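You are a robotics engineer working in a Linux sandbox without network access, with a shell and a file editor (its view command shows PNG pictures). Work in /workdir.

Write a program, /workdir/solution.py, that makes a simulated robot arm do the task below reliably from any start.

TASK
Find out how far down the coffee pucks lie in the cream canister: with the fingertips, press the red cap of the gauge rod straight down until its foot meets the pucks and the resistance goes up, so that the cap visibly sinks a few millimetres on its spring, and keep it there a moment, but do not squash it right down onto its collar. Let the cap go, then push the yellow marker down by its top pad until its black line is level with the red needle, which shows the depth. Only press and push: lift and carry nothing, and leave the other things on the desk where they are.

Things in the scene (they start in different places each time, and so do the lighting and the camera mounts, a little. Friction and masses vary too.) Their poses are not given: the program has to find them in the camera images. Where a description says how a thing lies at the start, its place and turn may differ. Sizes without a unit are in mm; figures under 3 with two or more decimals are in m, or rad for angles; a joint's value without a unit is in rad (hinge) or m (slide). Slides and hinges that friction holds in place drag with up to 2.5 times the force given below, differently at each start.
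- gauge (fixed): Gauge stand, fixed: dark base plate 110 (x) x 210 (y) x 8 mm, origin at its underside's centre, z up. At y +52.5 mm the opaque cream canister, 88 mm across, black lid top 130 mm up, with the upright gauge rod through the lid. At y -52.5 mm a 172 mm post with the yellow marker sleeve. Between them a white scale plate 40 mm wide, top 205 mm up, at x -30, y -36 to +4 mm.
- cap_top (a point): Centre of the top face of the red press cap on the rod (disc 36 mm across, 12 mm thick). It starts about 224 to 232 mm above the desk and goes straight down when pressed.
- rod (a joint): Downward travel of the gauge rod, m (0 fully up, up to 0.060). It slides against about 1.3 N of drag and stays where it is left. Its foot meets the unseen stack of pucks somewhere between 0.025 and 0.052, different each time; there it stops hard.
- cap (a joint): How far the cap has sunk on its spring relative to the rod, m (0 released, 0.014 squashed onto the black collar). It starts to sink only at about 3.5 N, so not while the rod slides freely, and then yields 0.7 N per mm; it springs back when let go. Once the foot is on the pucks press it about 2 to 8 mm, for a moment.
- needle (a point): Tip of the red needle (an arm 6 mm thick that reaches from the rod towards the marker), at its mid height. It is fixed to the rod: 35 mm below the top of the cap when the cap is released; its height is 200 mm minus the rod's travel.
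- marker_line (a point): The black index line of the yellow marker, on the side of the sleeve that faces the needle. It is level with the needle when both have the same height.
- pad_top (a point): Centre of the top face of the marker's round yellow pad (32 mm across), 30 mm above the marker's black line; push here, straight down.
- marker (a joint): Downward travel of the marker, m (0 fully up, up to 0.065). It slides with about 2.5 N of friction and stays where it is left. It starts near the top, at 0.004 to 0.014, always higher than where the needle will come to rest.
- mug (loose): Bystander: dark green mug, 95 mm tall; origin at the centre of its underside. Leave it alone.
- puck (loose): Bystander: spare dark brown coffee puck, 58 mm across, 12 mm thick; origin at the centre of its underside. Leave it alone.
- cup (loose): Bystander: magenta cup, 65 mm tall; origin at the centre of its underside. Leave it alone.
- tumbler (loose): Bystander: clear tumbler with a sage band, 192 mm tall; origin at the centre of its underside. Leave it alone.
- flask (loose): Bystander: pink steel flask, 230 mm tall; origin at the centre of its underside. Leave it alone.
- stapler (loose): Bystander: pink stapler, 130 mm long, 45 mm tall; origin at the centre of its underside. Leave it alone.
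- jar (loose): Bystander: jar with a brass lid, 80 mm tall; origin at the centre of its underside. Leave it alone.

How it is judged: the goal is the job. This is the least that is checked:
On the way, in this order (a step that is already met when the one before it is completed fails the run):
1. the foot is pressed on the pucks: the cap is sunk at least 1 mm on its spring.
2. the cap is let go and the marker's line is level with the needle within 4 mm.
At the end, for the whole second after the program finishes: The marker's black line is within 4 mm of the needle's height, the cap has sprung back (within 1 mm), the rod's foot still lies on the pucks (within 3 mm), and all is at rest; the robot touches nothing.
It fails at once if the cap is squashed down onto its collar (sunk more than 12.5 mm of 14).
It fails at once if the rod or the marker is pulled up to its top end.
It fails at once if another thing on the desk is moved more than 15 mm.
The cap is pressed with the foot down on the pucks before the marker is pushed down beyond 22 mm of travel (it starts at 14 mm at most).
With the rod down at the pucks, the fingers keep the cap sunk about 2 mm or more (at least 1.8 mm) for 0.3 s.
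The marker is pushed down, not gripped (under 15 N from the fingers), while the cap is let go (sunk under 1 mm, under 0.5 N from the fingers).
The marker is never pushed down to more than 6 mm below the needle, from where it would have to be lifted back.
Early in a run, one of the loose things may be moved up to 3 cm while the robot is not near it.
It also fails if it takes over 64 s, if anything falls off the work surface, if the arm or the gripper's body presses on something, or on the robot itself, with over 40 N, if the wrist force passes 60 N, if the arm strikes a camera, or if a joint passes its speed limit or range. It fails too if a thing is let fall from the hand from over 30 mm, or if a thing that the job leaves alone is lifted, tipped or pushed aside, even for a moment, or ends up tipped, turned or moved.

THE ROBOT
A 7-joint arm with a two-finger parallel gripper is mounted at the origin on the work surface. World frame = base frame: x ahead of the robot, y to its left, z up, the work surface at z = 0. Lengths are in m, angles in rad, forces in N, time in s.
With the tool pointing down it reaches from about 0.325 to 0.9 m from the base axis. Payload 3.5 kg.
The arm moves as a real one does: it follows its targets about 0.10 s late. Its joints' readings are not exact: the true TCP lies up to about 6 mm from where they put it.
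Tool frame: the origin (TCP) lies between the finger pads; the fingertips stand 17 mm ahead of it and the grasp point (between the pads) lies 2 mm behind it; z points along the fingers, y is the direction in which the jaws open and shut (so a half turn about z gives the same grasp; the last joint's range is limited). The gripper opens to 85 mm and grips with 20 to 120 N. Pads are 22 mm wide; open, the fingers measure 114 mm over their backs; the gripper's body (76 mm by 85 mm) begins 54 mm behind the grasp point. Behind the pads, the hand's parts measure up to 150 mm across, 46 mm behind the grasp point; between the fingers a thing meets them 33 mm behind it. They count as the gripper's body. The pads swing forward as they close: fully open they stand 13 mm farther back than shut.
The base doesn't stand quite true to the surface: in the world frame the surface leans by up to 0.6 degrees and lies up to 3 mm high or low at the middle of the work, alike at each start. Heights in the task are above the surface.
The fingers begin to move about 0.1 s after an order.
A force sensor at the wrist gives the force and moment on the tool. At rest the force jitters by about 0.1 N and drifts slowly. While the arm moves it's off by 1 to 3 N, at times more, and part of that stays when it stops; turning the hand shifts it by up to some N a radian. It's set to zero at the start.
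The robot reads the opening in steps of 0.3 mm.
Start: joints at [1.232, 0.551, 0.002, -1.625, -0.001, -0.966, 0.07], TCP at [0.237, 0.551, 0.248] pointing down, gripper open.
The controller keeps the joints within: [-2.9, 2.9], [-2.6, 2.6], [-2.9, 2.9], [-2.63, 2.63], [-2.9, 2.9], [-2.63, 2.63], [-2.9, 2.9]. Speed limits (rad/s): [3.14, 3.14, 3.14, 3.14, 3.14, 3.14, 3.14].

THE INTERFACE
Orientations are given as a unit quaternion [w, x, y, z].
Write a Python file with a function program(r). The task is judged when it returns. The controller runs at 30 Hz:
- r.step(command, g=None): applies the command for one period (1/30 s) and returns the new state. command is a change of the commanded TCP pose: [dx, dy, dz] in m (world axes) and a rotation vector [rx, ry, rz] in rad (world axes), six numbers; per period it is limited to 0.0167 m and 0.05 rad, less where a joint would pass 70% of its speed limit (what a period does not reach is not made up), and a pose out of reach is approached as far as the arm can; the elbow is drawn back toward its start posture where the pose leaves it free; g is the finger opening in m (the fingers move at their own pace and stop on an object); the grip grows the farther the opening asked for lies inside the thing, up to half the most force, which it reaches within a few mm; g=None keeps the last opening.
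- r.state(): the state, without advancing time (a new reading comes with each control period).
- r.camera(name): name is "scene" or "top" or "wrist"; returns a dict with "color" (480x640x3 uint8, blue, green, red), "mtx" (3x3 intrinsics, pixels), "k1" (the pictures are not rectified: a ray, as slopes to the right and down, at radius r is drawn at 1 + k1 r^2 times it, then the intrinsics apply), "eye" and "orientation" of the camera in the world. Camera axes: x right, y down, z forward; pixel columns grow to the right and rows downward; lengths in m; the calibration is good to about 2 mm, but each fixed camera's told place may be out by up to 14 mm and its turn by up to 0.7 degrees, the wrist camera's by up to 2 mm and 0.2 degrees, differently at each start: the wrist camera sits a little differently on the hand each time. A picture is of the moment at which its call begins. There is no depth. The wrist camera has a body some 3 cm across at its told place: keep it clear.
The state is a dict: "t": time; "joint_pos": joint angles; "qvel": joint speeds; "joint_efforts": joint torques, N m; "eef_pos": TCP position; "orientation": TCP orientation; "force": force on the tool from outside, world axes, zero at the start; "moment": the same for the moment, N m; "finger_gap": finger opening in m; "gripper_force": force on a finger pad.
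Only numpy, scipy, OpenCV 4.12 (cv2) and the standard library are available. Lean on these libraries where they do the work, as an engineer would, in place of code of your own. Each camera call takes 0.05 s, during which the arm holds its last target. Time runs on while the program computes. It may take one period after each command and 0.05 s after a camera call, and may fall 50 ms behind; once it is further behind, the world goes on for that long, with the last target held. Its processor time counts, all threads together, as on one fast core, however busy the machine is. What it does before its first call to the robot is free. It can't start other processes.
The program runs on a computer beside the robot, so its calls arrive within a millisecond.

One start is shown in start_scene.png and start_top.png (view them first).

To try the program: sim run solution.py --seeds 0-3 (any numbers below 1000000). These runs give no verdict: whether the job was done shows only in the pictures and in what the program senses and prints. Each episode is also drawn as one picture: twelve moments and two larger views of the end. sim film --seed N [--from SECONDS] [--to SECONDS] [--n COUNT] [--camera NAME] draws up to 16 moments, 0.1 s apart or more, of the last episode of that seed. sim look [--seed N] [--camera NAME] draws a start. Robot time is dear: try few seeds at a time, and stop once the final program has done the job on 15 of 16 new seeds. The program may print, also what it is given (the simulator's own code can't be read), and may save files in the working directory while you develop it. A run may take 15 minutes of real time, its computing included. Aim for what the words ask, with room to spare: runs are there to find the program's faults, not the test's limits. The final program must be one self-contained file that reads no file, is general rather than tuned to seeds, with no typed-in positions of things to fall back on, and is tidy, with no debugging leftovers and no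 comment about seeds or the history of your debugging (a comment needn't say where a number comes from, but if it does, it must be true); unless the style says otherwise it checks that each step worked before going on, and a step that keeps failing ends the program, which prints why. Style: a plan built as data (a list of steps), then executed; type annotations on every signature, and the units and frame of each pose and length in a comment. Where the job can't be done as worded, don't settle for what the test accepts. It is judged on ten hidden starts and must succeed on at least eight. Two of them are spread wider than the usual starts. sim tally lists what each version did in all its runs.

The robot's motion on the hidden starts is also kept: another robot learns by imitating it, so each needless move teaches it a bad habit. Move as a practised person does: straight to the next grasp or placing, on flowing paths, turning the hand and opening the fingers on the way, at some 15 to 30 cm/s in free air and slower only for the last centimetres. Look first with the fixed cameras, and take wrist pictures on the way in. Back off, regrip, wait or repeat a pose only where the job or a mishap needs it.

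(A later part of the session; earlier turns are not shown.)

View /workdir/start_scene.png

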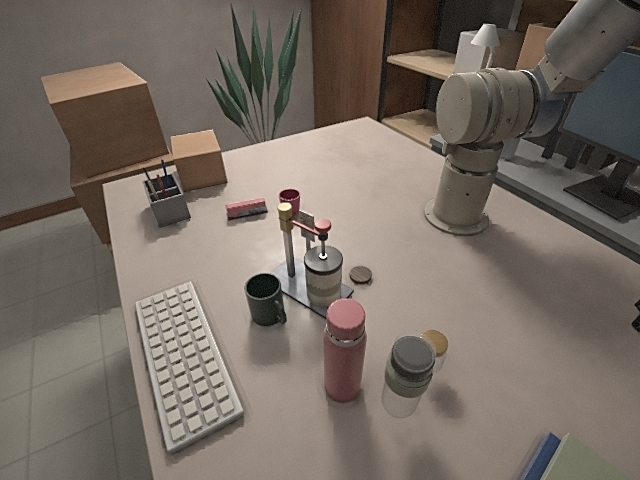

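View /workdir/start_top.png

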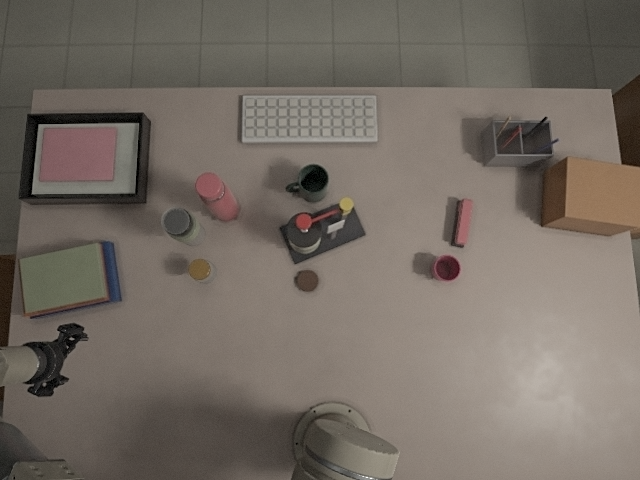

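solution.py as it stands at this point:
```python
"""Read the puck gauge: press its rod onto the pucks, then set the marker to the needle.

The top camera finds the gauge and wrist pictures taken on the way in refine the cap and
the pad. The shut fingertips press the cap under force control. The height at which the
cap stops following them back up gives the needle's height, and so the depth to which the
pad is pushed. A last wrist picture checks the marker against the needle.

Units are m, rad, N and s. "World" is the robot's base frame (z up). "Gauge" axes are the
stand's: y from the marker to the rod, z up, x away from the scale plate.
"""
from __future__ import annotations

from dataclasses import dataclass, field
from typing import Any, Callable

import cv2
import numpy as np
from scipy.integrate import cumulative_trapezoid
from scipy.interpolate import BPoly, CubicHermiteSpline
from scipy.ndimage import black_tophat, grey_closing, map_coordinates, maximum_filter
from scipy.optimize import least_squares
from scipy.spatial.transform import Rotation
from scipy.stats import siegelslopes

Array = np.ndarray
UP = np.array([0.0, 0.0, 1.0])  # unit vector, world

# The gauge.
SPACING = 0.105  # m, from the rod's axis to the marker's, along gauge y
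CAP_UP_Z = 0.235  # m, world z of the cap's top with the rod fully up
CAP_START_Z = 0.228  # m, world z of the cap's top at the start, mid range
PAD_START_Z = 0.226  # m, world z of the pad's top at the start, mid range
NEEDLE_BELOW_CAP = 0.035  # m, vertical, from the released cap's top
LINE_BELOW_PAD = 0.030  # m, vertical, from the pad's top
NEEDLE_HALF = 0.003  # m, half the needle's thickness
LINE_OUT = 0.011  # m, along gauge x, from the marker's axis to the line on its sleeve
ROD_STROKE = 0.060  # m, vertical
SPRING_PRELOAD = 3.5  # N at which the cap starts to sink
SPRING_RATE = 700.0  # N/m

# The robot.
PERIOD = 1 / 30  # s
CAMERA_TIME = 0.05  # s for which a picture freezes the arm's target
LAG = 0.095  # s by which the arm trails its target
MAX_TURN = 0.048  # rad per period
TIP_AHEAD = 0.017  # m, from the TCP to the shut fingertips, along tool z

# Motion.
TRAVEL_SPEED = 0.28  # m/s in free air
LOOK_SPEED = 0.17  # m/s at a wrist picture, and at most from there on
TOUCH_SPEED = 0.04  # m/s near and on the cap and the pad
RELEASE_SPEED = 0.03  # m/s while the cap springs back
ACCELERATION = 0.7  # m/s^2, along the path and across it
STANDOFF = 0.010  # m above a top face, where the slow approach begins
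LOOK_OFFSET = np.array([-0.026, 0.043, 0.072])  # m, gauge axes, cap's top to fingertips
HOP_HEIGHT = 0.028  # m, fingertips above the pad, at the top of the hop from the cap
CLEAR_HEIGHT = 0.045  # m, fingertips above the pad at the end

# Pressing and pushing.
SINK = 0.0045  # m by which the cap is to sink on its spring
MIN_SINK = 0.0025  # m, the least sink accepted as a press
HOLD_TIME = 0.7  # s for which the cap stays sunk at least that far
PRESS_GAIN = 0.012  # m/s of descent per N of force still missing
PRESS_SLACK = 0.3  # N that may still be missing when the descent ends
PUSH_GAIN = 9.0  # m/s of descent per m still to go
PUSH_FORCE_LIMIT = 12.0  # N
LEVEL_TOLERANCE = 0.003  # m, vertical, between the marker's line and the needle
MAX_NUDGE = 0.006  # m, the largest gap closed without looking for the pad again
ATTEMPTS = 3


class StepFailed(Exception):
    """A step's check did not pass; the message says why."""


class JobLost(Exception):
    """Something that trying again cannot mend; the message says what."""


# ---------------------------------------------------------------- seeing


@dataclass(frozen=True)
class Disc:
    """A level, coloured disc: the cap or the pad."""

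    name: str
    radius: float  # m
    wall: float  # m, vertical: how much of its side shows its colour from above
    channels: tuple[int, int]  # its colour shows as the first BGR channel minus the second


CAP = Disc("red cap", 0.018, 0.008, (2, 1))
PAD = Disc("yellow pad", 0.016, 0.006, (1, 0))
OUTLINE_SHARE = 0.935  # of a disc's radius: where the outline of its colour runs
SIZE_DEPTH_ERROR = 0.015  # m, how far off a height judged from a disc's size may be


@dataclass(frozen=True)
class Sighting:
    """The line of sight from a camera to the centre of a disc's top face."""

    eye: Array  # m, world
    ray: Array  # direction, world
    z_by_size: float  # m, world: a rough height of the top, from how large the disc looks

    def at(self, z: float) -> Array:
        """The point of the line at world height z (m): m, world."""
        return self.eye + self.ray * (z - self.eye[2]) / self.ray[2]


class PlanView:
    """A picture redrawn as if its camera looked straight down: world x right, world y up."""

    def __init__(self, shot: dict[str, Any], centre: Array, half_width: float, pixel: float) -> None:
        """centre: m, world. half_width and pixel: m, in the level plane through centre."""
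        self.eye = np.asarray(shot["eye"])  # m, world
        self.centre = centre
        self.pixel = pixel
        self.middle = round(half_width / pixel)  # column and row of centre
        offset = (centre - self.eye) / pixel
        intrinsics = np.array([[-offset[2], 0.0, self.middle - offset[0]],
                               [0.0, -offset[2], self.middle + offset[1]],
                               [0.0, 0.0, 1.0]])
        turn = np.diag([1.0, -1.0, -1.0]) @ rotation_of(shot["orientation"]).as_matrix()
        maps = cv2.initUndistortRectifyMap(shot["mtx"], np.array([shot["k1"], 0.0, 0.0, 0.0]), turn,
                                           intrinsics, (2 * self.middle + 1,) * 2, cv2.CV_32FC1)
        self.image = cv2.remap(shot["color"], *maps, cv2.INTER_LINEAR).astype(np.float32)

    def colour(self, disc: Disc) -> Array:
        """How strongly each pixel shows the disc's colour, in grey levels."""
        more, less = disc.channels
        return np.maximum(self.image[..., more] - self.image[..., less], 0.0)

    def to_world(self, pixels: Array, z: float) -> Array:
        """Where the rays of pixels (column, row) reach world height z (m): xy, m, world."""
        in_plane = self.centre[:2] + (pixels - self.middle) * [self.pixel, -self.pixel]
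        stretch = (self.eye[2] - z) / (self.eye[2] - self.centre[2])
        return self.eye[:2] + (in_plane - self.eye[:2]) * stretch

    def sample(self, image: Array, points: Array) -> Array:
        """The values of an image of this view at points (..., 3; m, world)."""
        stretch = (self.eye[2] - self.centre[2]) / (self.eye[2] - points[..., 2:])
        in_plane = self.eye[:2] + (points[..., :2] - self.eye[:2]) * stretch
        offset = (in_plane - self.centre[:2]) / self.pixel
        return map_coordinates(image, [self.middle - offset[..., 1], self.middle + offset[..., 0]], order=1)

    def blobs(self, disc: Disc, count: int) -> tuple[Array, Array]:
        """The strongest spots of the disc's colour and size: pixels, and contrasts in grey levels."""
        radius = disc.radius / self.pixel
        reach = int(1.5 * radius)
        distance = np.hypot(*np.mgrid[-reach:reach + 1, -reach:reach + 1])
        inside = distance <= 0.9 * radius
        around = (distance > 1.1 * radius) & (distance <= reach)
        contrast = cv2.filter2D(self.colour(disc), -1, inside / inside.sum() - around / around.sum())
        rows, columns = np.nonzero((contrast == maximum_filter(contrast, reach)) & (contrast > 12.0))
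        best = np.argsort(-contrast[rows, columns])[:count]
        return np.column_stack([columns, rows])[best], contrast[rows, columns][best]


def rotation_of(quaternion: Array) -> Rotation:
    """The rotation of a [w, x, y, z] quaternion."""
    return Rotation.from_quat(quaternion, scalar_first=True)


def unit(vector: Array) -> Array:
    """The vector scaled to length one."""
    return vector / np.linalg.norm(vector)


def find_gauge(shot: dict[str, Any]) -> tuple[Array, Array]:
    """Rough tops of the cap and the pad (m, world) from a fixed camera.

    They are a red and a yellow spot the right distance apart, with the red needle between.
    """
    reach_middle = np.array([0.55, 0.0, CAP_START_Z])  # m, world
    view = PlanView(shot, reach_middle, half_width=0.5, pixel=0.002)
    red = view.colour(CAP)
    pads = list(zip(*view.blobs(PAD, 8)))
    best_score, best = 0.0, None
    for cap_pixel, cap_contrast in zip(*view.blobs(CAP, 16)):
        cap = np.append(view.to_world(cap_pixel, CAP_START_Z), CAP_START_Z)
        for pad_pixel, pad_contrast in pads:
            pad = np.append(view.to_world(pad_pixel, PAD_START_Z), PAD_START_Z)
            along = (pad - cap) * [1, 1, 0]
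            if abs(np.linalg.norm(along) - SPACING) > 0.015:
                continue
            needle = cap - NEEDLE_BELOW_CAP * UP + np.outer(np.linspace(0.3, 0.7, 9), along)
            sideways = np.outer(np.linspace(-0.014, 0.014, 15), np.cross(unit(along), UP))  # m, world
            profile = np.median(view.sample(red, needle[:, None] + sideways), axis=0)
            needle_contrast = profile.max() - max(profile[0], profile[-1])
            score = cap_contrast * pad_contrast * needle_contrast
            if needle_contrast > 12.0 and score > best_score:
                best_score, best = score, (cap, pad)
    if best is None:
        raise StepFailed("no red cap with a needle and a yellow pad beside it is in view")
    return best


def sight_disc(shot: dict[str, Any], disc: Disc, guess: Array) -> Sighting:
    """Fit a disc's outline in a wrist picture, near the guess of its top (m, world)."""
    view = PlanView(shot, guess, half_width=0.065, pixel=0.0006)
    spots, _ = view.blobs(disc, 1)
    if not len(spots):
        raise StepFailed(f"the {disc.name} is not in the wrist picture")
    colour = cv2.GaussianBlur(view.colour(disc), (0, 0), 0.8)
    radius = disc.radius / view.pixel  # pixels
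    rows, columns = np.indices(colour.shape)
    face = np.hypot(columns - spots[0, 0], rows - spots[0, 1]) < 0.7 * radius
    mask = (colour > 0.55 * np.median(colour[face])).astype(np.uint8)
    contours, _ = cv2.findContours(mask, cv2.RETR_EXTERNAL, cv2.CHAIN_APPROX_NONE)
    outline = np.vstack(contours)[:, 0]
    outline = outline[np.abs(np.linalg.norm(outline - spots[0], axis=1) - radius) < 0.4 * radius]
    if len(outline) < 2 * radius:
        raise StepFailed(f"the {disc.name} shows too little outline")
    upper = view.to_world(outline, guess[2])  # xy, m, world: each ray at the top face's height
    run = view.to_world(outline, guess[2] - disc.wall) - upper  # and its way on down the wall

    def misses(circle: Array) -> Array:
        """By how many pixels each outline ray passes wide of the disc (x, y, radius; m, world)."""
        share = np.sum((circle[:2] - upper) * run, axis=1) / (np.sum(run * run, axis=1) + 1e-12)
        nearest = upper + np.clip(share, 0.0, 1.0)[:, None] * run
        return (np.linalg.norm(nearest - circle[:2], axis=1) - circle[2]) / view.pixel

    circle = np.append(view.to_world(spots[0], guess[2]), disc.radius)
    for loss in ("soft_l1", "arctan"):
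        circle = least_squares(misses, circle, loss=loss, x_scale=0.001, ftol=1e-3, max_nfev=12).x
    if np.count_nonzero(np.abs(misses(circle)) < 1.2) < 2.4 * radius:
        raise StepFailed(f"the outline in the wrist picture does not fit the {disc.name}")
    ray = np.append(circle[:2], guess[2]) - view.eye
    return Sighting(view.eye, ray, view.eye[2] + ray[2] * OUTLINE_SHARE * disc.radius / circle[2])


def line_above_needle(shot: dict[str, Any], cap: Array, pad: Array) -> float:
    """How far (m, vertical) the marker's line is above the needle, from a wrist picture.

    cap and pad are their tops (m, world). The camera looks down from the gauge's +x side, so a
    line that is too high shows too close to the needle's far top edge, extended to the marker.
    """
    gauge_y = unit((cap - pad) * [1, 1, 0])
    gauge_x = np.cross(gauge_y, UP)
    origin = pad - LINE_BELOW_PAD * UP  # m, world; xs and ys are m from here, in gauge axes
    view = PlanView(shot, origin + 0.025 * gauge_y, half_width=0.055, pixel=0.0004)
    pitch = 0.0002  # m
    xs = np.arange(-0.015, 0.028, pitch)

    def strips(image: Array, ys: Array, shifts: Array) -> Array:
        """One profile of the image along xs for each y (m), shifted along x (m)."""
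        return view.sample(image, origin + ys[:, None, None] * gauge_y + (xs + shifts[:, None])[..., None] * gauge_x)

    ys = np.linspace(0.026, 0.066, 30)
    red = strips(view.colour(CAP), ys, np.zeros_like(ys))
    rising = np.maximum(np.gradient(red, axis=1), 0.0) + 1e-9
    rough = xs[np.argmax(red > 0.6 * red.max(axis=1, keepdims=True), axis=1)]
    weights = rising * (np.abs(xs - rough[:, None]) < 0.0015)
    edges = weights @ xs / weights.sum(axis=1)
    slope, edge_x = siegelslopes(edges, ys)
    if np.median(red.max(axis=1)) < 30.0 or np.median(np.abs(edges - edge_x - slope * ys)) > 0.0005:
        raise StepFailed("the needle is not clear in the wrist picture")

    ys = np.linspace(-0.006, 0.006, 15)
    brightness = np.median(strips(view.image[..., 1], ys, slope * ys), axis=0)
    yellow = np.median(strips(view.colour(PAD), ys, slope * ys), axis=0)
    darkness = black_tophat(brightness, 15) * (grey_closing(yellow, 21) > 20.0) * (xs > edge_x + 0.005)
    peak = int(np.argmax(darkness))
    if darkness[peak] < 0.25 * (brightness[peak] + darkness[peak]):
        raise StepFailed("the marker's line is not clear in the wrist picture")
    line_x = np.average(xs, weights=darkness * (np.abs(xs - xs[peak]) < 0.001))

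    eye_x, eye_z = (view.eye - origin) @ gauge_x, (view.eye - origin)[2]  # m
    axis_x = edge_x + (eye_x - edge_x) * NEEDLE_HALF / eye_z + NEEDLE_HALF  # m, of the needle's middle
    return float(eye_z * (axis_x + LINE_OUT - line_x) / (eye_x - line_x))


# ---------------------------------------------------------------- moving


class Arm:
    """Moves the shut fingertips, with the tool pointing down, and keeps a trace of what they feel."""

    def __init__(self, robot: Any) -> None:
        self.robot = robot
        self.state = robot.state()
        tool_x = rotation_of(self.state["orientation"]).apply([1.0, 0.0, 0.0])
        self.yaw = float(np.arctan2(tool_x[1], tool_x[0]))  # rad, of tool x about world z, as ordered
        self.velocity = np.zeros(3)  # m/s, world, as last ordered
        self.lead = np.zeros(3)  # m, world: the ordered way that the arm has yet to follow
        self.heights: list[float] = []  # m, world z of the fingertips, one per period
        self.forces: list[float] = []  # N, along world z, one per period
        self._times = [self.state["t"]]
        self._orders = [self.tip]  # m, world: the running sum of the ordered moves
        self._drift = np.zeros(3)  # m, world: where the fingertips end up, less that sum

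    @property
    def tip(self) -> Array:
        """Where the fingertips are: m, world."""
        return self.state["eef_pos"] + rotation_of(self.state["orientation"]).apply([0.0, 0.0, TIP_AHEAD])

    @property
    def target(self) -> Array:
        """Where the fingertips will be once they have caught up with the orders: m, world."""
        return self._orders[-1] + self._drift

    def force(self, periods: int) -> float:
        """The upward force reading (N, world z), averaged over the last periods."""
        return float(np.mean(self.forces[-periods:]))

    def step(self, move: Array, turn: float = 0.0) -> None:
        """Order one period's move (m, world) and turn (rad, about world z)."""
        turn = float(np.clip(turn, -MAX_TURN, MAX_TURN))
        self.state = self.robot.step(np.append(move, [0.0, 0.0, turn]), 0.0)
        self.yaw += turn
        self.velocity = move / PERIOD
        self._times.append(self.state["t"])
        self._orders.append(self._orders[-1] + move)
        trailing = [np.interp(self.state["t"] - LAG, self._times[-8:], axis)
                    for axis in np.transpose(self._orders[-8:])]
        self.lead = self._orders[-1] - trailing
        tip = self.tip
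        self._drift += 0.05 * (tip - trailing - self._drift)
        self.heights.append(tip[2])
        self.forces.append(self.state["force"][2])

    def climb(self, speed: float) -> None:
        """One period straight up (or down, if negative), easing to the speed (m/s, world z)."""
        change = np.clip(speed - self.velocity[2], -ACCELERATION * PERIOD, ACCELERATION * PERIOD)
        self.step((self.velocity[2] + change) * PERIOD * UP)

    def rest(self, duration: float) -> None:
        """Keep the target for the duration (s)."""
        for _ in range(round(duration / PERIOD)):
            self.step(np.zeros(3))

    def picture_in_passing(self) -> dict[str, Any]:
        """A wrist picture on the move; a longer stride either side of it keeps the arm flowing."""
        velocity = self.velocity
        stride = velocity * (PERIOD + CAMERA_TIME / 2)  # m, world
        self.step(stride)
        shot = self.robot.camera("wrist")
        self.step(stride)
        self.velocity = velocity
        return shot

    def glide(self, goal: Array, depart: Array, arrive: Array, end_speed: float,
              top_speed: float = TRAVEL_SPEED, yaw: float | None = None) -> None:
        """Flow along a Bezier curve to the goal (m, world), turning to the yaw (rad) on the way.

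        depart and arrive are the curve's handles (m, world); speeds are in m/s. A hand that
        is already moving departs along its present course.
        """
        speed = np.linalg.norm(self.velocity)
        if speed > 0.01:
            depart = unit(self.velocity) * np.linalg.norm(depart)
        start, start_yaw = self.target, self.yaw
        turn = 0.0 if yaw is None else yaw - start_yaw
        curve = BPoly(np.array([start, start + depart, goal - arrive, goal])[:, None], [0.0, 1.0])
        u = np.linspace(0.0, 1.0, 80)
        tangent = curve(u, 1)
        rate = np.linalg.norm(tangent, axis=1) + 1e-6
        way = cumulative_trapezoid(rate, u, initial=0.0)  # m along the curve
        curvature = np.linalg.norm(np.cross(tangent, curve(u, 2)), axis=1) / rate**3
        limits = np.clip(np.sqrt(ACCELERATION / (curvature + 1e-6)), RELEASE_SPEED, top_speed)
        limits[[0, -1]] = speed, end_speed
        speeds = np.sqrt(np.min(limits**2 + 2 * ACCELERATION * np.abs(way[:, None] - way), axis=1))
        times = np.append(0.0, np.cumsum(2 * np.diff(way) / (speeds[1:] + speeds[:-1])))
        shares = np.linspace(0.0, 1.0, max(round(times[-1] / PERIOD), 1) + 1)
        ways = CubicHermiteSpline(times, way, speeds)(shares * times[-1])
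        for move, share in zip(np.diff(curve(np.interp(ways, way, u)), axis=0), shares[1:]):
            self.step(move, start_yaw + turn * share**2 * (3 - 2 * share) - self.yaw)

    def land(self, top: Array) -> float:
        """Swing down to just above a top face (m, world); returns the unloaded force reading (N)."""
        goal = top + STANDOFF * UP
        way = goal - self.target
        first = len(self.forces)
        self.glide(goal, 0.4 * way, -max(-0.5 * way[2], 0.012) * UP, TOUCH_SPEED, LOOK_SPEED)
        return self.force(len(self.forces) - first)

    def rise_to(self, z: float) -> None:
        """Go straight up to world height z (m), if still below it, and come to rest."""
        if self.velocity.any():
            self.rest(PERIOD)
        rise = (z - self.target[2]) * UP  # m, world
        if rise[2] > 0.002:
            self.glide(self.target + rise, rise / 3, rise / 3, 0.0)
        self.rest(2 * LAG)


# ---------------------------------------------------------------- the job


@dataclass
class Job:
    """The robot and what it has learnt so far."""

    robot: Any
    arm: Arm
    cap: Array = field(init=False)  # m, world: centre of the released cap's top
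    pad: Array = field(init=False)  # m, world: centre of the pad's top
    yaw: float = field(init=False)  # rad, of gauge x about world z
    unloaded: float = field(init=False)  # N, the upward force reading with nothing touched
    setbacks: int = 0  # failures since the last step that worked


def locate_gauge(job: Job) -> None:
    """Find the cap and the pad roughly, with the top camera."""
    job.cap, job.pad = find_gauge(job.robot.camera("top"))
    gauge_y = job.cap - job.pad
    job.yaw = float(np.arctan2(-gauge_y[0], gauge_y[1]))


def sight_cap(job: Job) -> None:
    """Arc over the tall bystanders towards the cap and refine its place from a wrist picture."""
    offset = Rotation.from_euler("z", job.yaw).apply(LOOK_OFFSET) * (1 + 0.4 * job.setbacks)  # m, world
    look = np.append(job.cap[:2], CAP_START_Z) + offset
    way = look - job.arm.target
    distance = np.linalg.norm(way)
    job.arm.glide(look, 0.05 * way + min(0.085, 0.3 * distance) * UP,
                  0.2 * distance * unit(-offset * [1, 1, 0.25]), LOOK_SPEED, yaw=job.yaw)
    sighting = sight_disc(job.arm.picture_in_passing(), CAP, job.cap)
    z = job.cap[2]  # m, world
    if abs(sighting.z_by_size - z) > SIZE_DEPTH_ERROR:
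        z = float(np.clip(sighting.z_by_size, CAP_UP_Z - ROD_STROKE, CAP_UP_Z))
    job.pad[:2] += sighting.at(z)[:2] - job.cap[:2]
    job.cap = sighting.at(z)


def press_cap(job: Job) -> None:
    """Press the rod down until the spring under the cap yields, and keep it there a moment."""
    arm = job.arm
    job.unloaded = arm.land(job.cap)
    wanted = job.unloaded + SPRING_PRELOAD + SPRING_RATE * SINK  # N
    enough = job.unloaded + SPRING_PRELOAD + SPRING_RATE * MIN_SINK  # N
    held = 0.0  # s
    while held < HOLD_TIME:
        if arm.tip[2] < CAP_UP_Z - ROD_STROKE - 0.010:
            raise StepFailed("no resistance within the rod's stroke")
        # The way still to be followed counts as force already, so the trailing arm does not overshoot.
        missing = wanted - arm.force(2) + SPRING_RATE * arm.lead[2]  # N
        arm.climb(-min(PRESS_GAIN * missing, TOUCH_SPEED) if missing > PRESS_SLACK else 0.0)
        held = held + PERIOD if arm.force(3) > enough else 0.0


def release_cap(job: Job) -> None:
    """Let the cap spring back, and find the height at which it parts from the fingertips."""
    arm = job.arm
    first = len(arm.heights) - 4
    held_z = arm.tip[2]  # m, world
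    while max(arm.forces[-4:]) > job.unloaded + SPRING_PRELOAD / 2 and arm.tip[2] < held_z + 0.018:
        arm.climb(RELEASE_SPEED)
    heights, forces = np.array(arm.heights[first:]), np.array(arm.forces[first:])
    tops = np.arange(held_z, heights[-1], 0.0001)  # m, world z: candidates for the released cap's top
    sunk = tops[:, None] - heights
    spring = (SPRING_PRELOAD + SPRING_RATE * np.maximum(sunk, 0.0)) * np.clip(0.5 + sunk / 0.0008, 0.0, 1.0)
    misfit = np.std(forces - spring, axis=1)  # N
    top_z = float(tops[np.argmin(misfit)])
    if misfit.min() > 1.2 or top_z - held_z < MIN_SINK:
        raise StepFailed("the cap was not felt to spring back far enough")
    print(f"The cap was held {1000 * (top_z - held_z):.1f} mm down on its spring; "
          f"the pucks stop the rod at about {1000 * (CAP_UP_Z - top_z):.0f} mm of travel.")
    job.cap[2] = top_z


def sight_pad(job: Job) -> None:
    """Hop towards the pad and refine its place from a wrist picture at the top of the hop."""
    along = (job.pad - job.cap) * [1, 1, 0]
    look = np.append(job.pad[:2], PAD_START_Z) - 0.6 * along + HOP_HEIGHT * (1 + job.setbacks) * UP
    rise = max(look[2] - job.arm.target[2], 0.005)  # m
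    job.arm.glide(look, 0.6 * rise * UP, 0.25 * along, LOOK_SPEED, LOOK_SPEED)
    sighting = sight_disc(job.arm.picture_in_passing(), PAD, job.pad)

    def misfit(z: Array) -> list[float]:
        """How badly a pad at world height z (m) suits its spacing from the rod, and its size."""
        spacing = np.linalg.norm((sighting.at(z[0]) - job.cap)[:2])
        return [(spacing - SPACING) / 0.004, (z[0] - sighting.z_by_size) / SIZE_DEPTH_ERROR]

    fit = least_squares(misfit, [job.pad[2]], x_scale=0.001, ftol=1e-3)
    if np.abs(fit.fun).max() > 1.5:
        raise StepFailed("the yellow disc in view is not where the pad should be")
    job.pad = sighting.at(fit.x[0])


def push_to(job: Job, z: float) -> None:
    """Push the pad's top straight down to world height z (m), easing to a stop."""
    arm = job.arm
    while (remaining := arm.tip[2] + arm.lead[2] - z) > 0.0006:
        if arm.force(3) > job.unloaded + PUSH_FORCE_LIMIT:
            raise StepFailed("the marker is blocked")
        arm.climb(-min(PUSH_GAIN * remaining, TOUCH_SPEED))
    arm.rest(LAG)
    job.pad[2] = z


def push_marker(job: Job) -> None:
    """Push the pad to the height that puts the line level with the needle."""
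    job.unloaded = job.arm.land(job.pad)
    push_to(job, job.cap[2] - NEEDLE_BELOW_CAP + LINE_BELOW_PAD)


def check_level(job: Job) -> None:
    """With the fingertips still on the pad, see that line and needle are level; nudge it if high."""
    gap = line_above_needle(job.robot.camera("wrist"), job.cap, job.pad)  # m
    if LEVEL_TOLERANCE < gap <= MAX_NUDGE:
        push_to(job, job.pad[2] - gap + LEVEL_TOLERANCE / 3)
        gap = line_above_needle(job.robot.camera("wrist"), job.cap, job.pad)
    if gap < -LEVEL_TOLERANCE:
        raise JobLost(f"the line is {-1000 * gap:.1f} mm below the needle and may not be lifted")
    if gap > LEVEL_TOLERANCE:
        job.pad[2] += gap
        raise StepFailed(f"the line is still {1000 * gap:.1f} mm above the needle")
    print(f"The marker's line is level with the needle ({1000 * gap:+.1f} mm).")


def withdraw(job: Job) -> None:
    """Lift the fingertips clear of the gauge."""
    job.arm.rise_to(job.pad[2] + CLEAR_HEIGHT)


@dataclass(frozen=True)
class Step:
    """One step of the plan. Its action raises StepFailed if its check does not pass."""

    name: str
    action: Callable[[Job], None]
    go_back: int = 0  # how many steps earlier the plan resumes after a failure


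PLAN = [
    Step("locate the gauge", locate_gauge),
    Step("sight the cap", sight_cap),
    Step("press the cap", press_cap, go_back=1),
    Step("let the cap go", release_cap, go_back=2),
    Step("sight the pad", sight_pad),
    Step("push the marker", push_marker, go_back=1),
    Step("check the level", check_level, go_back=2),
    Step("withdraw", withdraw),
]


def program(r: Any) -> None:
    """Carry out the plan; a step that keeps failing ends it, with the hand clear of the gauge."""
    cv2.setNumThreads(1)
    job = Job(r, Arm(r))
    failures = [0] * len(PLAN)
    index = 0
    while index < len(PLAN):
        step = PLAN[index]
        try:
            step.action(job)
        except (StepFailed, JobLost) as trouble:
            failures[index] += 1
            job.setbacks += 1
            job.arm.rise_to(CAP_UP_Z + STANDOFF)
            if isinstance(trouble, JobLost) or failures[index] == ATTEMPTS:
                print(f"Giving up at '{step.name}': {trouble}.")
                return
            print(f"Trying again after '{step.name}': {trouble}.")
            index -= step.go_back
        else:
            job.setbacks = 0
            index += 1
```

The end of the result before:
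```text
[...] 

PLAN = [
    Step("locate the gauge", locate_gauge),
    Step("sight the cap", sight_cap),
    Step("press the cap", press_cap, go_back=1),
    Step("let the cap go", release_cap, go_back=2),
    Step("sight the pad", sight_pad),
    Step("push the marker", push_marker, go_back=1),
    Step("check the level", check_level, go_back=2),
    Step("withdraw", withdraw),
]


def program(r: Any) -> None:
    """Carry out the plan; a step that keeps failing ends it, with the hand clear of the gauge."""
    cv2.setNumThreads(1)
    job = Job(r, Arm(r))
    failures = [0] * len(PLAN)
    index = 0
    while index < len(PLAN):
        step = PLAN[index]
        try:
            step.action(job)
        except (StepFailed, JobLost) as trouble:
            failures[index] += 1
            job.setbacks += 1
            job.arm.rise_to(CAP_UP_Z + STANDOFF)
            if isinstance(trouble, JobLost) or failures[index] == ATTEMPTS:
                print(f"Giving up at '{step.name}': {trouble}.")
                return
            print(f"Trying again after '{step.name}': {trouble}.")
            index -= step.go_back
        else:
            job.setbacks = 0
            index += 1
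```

```bash
cd /workdir; python3 - <<'E'
s=open('solution.py').read()
def rep(a,b):
    global s
    assert s.count(a)==1,a
    s=s.replace(a,b)
rep('''        z = float(np.clip(sighting.z_by_size, CAP_UP_Z''','''        # The rod is not at its usual height: go by the cap's size, erring on the high side.
        z = float(np.clip(sighting.z_by_size + SIZE_DEPTH_ERROR / 2, CAP_UP_Z''')
rep("        turn = float(np.clip(turn, -MAX_TURN, MAX_TURN))\n","")
rep("        shares = np.linspace(0.0, 1.0, max(round(times[-1] / PERIOD), 1) + 1)\n","        periods = max(round(times[-1] / PERIOD), int(1.5 * abs(turn) / MAX_TURN) + 1)\n        shares = np.linspace(0.0, 1.0, periods + 1)\n")
rep('''        return view.sample(image, origin + ys[:, None, None] * gauge_y + (xs + shifts[:, None])[..., None] * gauge_x)
''','''        across = (xs + shifts[:, None])[..., None] * gauge_x  # m, world
        return view.sample(image, origin + ys[:, None, None] * gauge_y + across)
''')
rep("    pitch = 0.0002  # m\n    xs = np.arange(-0.015, 0.028, pitch)","    xs = np.arange(-0.015, 0.028, 0.0002)")
rep("ys = np.linspace(0.026, 0.066, 30)","ys = np.linspace(0.026, 0.066, 30)  # along the needle")
rep("ys = np.linspace(-0.006, 0.006, 15)","ys = np.linspace(-0.006, 0.006, 15)  # across the marker's sleeve")
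rep("    edges = weights @ xs / weights.sum(axis=1)\n","    edges = weights @ xs / weights.sum(axis=1)  # m, gauge x of the needle's far top edge\n")
rep("< 0.001))\n","< 0.001))  # m, gauge x\n")
rep("(view.eye - origin)[2]  # m\n","(view.eye - origin)[2]  # m, gauge axes\n")
rep("NEEDLE_HALF  # m, of the needle's middle","NEEDLE_HALF  # m, gauge x of its middle")
rep("            along = (pad - cap) * [1, 1, 0]\n","            along = (pad - cap) * [1, 1, 0]  # m, world\n")
rep("np.linspace(0.3, 0.7, 9), along)\n","np.linspace(0.3, 0.7, 9), along)  # m, world\n")
rep("    circle = np.append(view.to_world(spots[0], guess[2]), disc.radius)\n","    circle = np.append(view.to_world(spots[0], guess[2]), disc.radius)  # x, y, radius: m, world\n")
rep("        start, start_yaw = self.target, self.yaw\n","        start, start_yaw = self.target, self.yaw  # m and rad, world\n")
rep("        goal = top + STANDOFF * UP\n        way = goal - self.target\n","        goal = top + STANDOFF * UP  # m, world\n        way = goal - self.target  # m, world\n")
rep("    gauge_y = job.cap - job.pad\n","    gauge_y = job.cap - job.pad  # m, world\n")
rep("CAP_START_Z) + offset\n    way = look - job.arm.target\n    distance = np.linalg.norm(way)\n","CAP_START_Z) + offset  # m, world\n    way = look - job.arm.target  # m, world\n    distance = np.linalg.norm(way)  # m\n")
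rep("    sunk = tops[:, None] - heights\n","    sunk = tops[:, None] - heights  # m, vertical\n    # The force each candidate predicts: the spring's, fading out as the fingertips leave the cap.\n")
rep("    along = (job.pad - job.cap) * [1, 1, 0]\n    look = np.append(job.pad[:2], PAD_START_Z) - 0.6 * along + HOP_HEIGHT * (1 + job.setbacks) * UP\n    rise = max(look[2] - job.arm.target[2], 0.005)  # m\n",
"    along = (job.pad - job.cap) * [1, 1, 0]  # m, world\n    look_z = PAD_START_Z + HOP_HEIGHT * (1 + job.setbacks)  # m, world\n    look = np.append(job.pad[:2], look_z) - 0.6 * along  # m, world\n    rise = max(look_z - job.arm.target[2], 0.005)  # m, vertical\n")
rep("job.cap)[:2])\n        return","job.cap)[:2])  # m, horizontal\n        return")
rep("job.cap, job.pad)  # m\n","job.cap, job.pad)  # m, vertical\n")
open('solution.py','w').write(s)
E
sim run solution.py --seeds 2000-2007
```

```text
seed 2000: ran (8.63 s)
  peaks (forces smoothed over 0.04 s; joint_speed as a share of its limit): {'wrist_N': 7.08, 'joint_speed': 0.16}
  printed:
    The cap was held 5.4 mm down on its spring; the pucks stop the rod at about 28 mm of travel.
    The marker's line is level with the needle (+0.1 mm).
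seed 2001: ran (9.3 s)
  peaks (forces smoothed over 0.04 s; joint_speed as a share of its limit): {'wrist_N': 7.18, 'joint_speed': 0.21}
  printed:
    The cap was held 4.5 mm down on its spring; the pucks stop the rod at about 28 mm of travel.
    The marker's line is level with the needle (-0.2 mm).
seed 2002: ran (10.2 s)
  peaks (forces smoothed over 0.04 s; joint_speed as a share of its limit): {'wrist_N': 7.52, 'joint_speed': 0.18}
  printed:
    The cap was held 5.5 mm down on its spring; the pucks stop the rod at about 45 mm of travel.
    The marker's line is level with the needle (-0.6 mm).
seed 2003: ran (10.1 s)
  peaks (forces smoothed over 0.04 s; joint_speed as a share of its limit): {'wrist_N': 6.92, 'joint_speed': 0.16}
  printed:
    The cap was held 5.1 mm down on its spring; the pucks stop the rod at about 49 mm of travel.
    The marker's line is level with the needle (+1.2 mm).
seed 2004: ran (9.8 s)
  peaks (forces smoothed over 0.04 s; joint_speed as a share of its limit): {'wrist_N': 7.34, 'joint_speed': 0.26}
  printed:
    The cap was held 5.7 mm down on its spring; the pucks stop the rod at about 37 mm of travel.
    The marker's line is level with the needle (+0.3 mm).
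seed 2005: ran (9.57 s)
  peaks (forces smoothed over 0.04 s; joint_speed as a share of its limit): {'wrist_N': 7.51, 'joint_speed': 0.19}
  printed:
    The cap was held 5.5 mm down on its spring; the pucks stop the rod at about 41 mm of travel.
    The marker's line is level with the needle (+0.1 mm).
seed 2006: ran (10.8 s)
  peaks (forces smoothed over 0.04 s; joint_speed as a share of its limit): {'wrist_N': 7.53, 'joint_speed': 0.17}
  printed:
    The cap was held 5.4 mm down on its spring; the pucks stop the rod at about 53 mm of travel.
    The marker's line is level with the needle (-0.4 mm).
seed 2007: ran (9.63 s)
  peaks (forces smoothed over 0.04 s; joint_speed as a share of its limit): {'wrist_N': 6.99, 'joint_speed': 0.22}
  printed:
    The cap was held 4.5 mm down on its spring; the pucks stop the rod at about 34 mm of travel.
    The marker's line is level with the needle (-0.8 mm).
seed 2000 drawn, picture: /workdir/pics/film_18_2000.png
seed 2001 drawn, picture: /workdir/pics/film_18_2001.png
seed 2002 drawn, picture: /workdir/pics/film_18_2002.png
seed 2003 drawn, picture: /workdir/pics/film_18_2003.png
seed 2004 drawn, picture: /workdir/pics/film_18_2004.png
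seed 2005 drawn, picture: /workdir/pics/film_18_2005.png
seed 2006 drawn, picture: /workdir/pics/film_18_2006.png
seed 2007 drawn, picture: /workdir/pics/film_18_2007.png
8 run
```

```bash
cd /workdir; sim run solution.py --seeds 2008-2015; sim tally | tail -8; python3 - <<'E'
import cv2,numpy as np,glob
T=[]
for s in range(2000,2016):
    im=cv2.imread(glob.glob(f'pics/film_*_{s}.png')[0])[675:,:600]
    t=cv2.resize(im[150:350,140:420],(480,343),interpolation=cv2.INTER_CUBIC);cv2.putText(t,str(s),(5,25),0,.8,(255,255,255),2);T.append(t)
cv2.imwrite('m.png',np.vstack([np.hstack(T[i:i+4]) for i in range(0,16,4)]))
E
```

View /workdir/m.png

View /workdir/pics/film_18_2006.png

```text
seed 2008: ran (9.53 s)
  peaks (forces smoothed over 0.04 s; joint_speed as a share of its limit): {'wrist_N': 7.32, 'joint_speed': 0.23}
  printed:
    The cap was held 4.4 mm down on its spring; the pucks stop the rod at about 38 mm of travel.
    The marker's line is level with the needle (-1.6 mm).
seed 2009: ran (9.1 s)
  peaks (forces smoothed over 0.04 s; joint_speed as a share of its limit): {'wrist_N': 7.21, 'joint_speed': 0.16}
  printed:
    The cap was held 5.1 mm down on its spring; the pucks stop the rod at about 36 mm of travel.
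    The marker's line is level with the needle (-0.7 mm).
seed 2010: ran (9.33 s)
  peaks (forces smoothed over 0.04 s; joint_speed as a share of its limit): {'wrist_N': 7.29, 'joint_speed': 0.16}
  printed:
    The cap was held 5.2 mm down on its spring; the pucks stop the rod at about 34 mm of travel.
    The marker's line is level with the needle (+0.6 mm).
seed 2011: ran (9.67 s)
  peaks (forces smoothed over 0.04 s; joint_speed as a share of its limit): {'wrist_N': 6.89, 'joint_speed': 0.18}
  printed:
    The cap was held 5.0 mm down on its spring; the pucks stop the rod at about 35 mm of travel.
    The marker's line is level with the needle (+0.1 mm).
seed 2012: ran (10.5 s)
  peaks (forces smoothed over 0.04 s; joint_speed as a share of its limit): {'wrist_N': 7.41, 'joint_speed': 0.2}
  printed:
    The cap was held 5.3 mm down on its spring; the pucks stop the rod at about 44 mm of travel.
    The marker's line is level with the needle (-0.6 mm).
seed 2013: ran (10.1 s)
  peaks (forces smoothed over 0.04 s; joint_speed as a share of its limit): {'wrist_N': 7.2, 'joint_speed': 0.24}
  printed:
    The cap was held 5.4 mm down on its spring; the pucks stop the rod at about 39 mm of travel.
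    The marker's line is level with the needle (+0.6 mm).
seed 2014: ran (9.07 s)
  peaks (forces smoothed over 0.04 s; joint_speed as a share of its limit): {'wrist_N': 7.67, 'joint_speed': 0.16}
  printed:
    The cap was held 5.9 mm down on its spring; the pucks stop the rod at about 37 mm of travel.
    The marker's line is level with the needle (+0.4 mm).
seed 2015: ran (9.6 s)
  peaks (forces smoothed over 0.04 s; joint_speed as a share of its limit): {'wrist_N': 7.6, 'joint_speed': 0.18}
  printed:
    The cap was held 5.4 mm down on its spring; the pucks stop the rod at about 37 mm of travel.
    The marker's line is level with the needle (-0.4 mm).
seed 2008 drawn, picture: /workdir/pics/film_26_2008.png
seed 2009 drawn, picture: /workdir/pics/film_26_2009.png
seed 2010 drawn, picture: /workdir/pics/film_26_2010.png
seed 2011 drawn, picture: /workdir/pics/film_26_2011.png
seed 2012 drawn, picture: /workdir/pics/film_26_2012.png
seed 2013 drawn, picture: /workdir/pics/film_26_2013.png
seed 2014 drawn, picture: /workdir/pics/film_26_2014.png
seed 2015 drawn, picture: /workdir/pics/film_26_2015.png
8 run
version 1, probe.py: 1 runs, on seeds 0; peak wrist force 0 N, highest fall 0 mm, largest shift of a thing to be left alone 0 mm
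version 2, explore.py: 2 runs, on seeds 1-2; peak wrist force 8 N, highest fall 0 mm, largest shift of a thing to be left alone 0 mm
version 3, dev.py: 2 runs, on seeds 1,5; peak wrist force 9 N, highest fall 0 mm, largest shift of a thing to be left alone 0 mm
version 4, dev.py: 4 runs, on seeds 112,122,132,136; peak wrist force 8 N, highest fall 0 mm, largest shift of a thing to be left alone 0 mm
version 5, fault.py: 1 runs, on seeds 11; peak wrist force 8 N, highest fall 0 mm, largest shift of a thing to be left alone 0 mm
version 6, solution.py as it stands: 16 runs, on seeds 2000-2015; peak wrist force 8 N, highest fall 0 mm, largest shift of a thing to be left alone 0 mm
```

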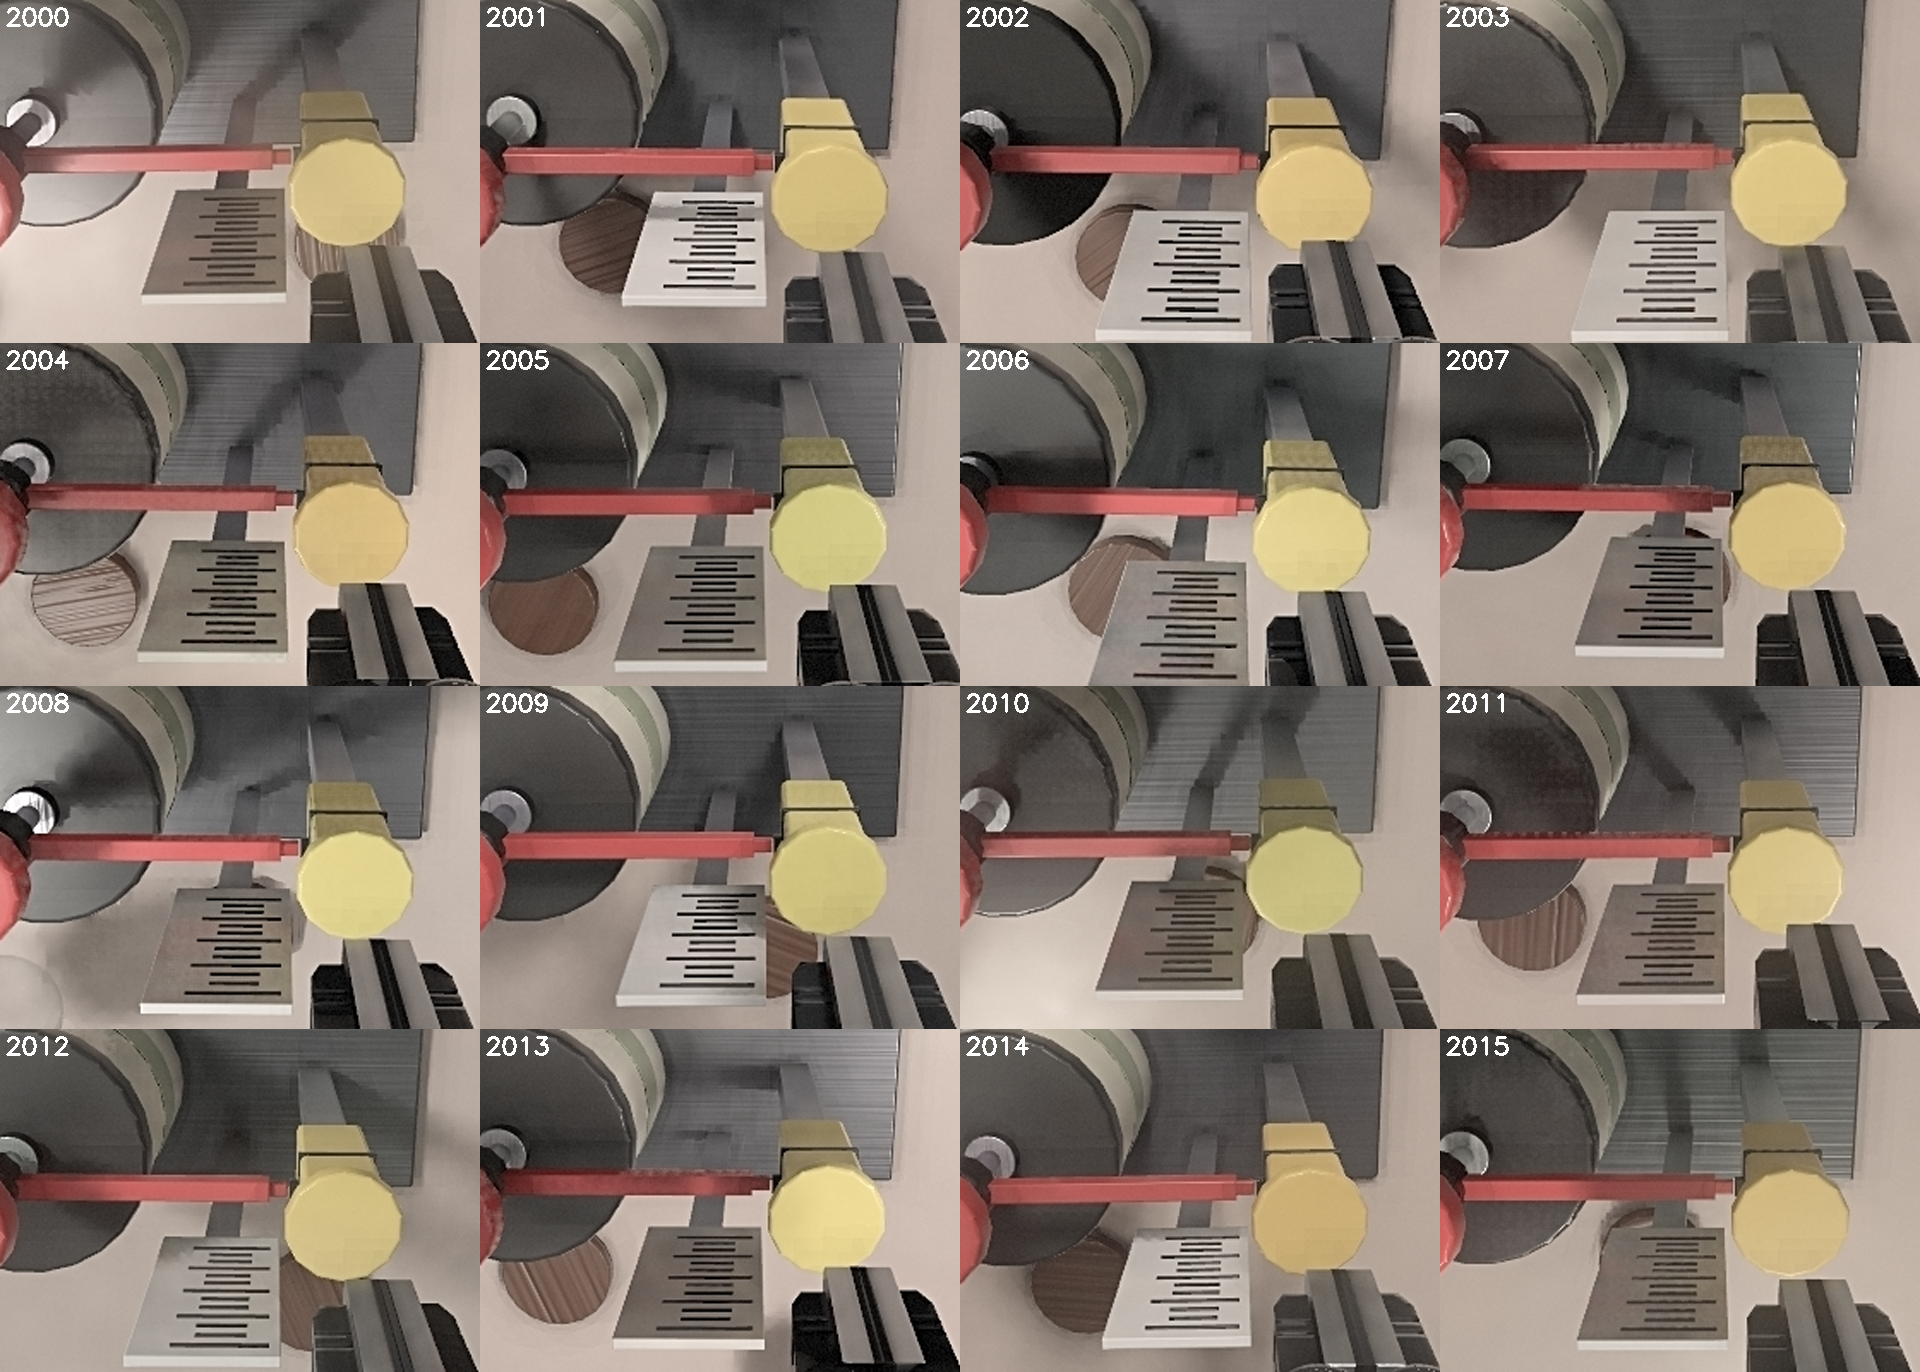

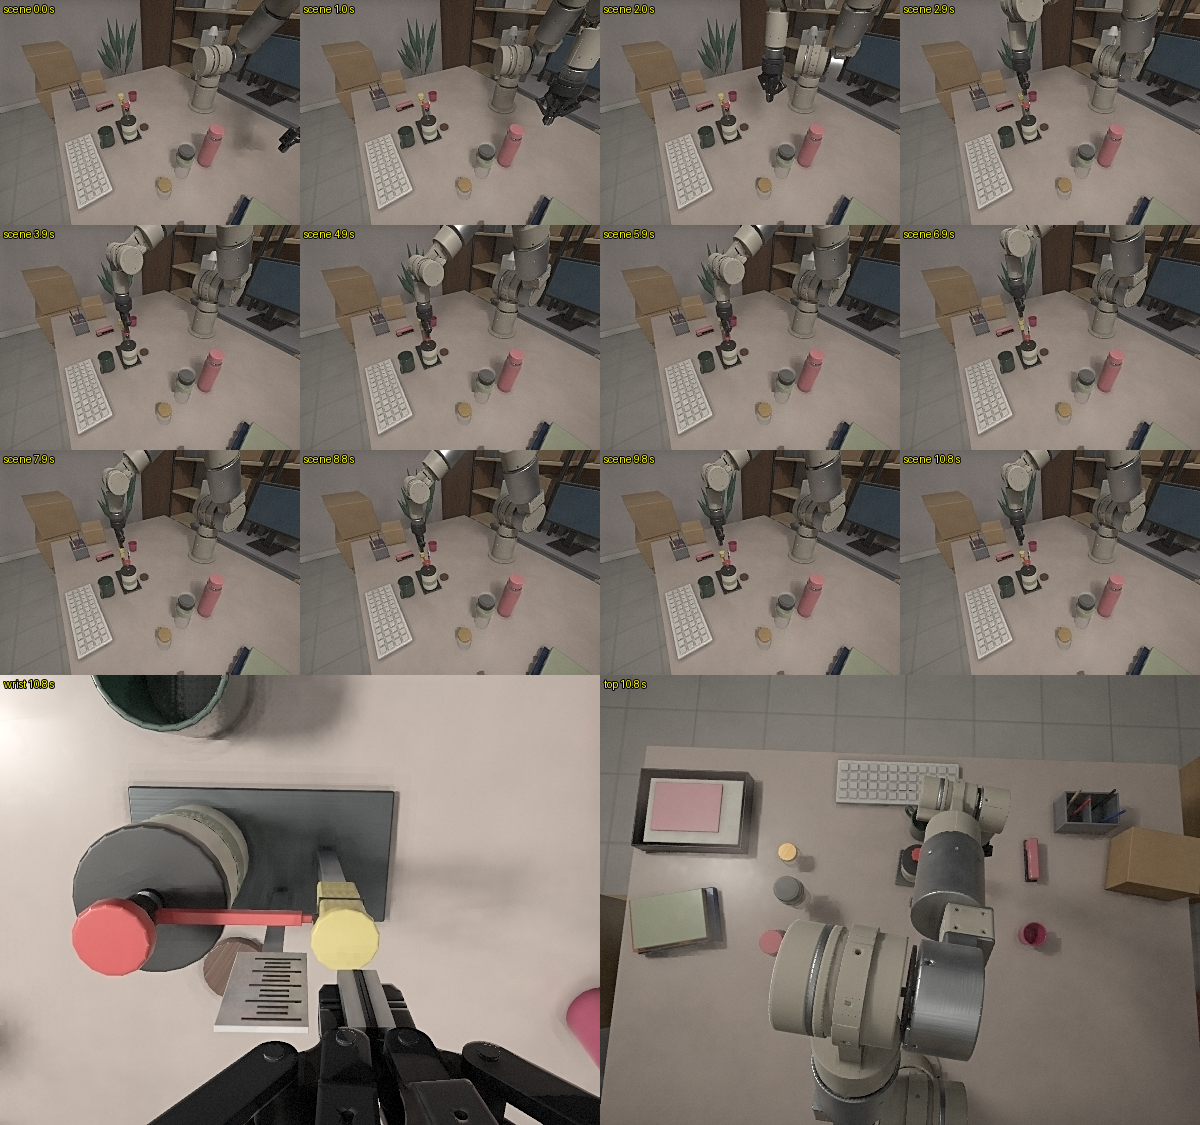

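```bash
cd /workdir; rm -rf a.py off.py ov.py v.py tr.py top.py mk.py dev.py fault.py explore.py probe.py looks.txt m.png m2.png e1.png e2.png data __pycache__; ls; sim tally solution.py | tail -1
```

```text
pics
solution.py
start_scene.png
start_top.png
version 6, solution.py as it stands: 16 runs, on seeds 2000-2015; peak wrist force 8 N, highest fall 0 mm, largest shift of a thing to be left alone 0 mm
```

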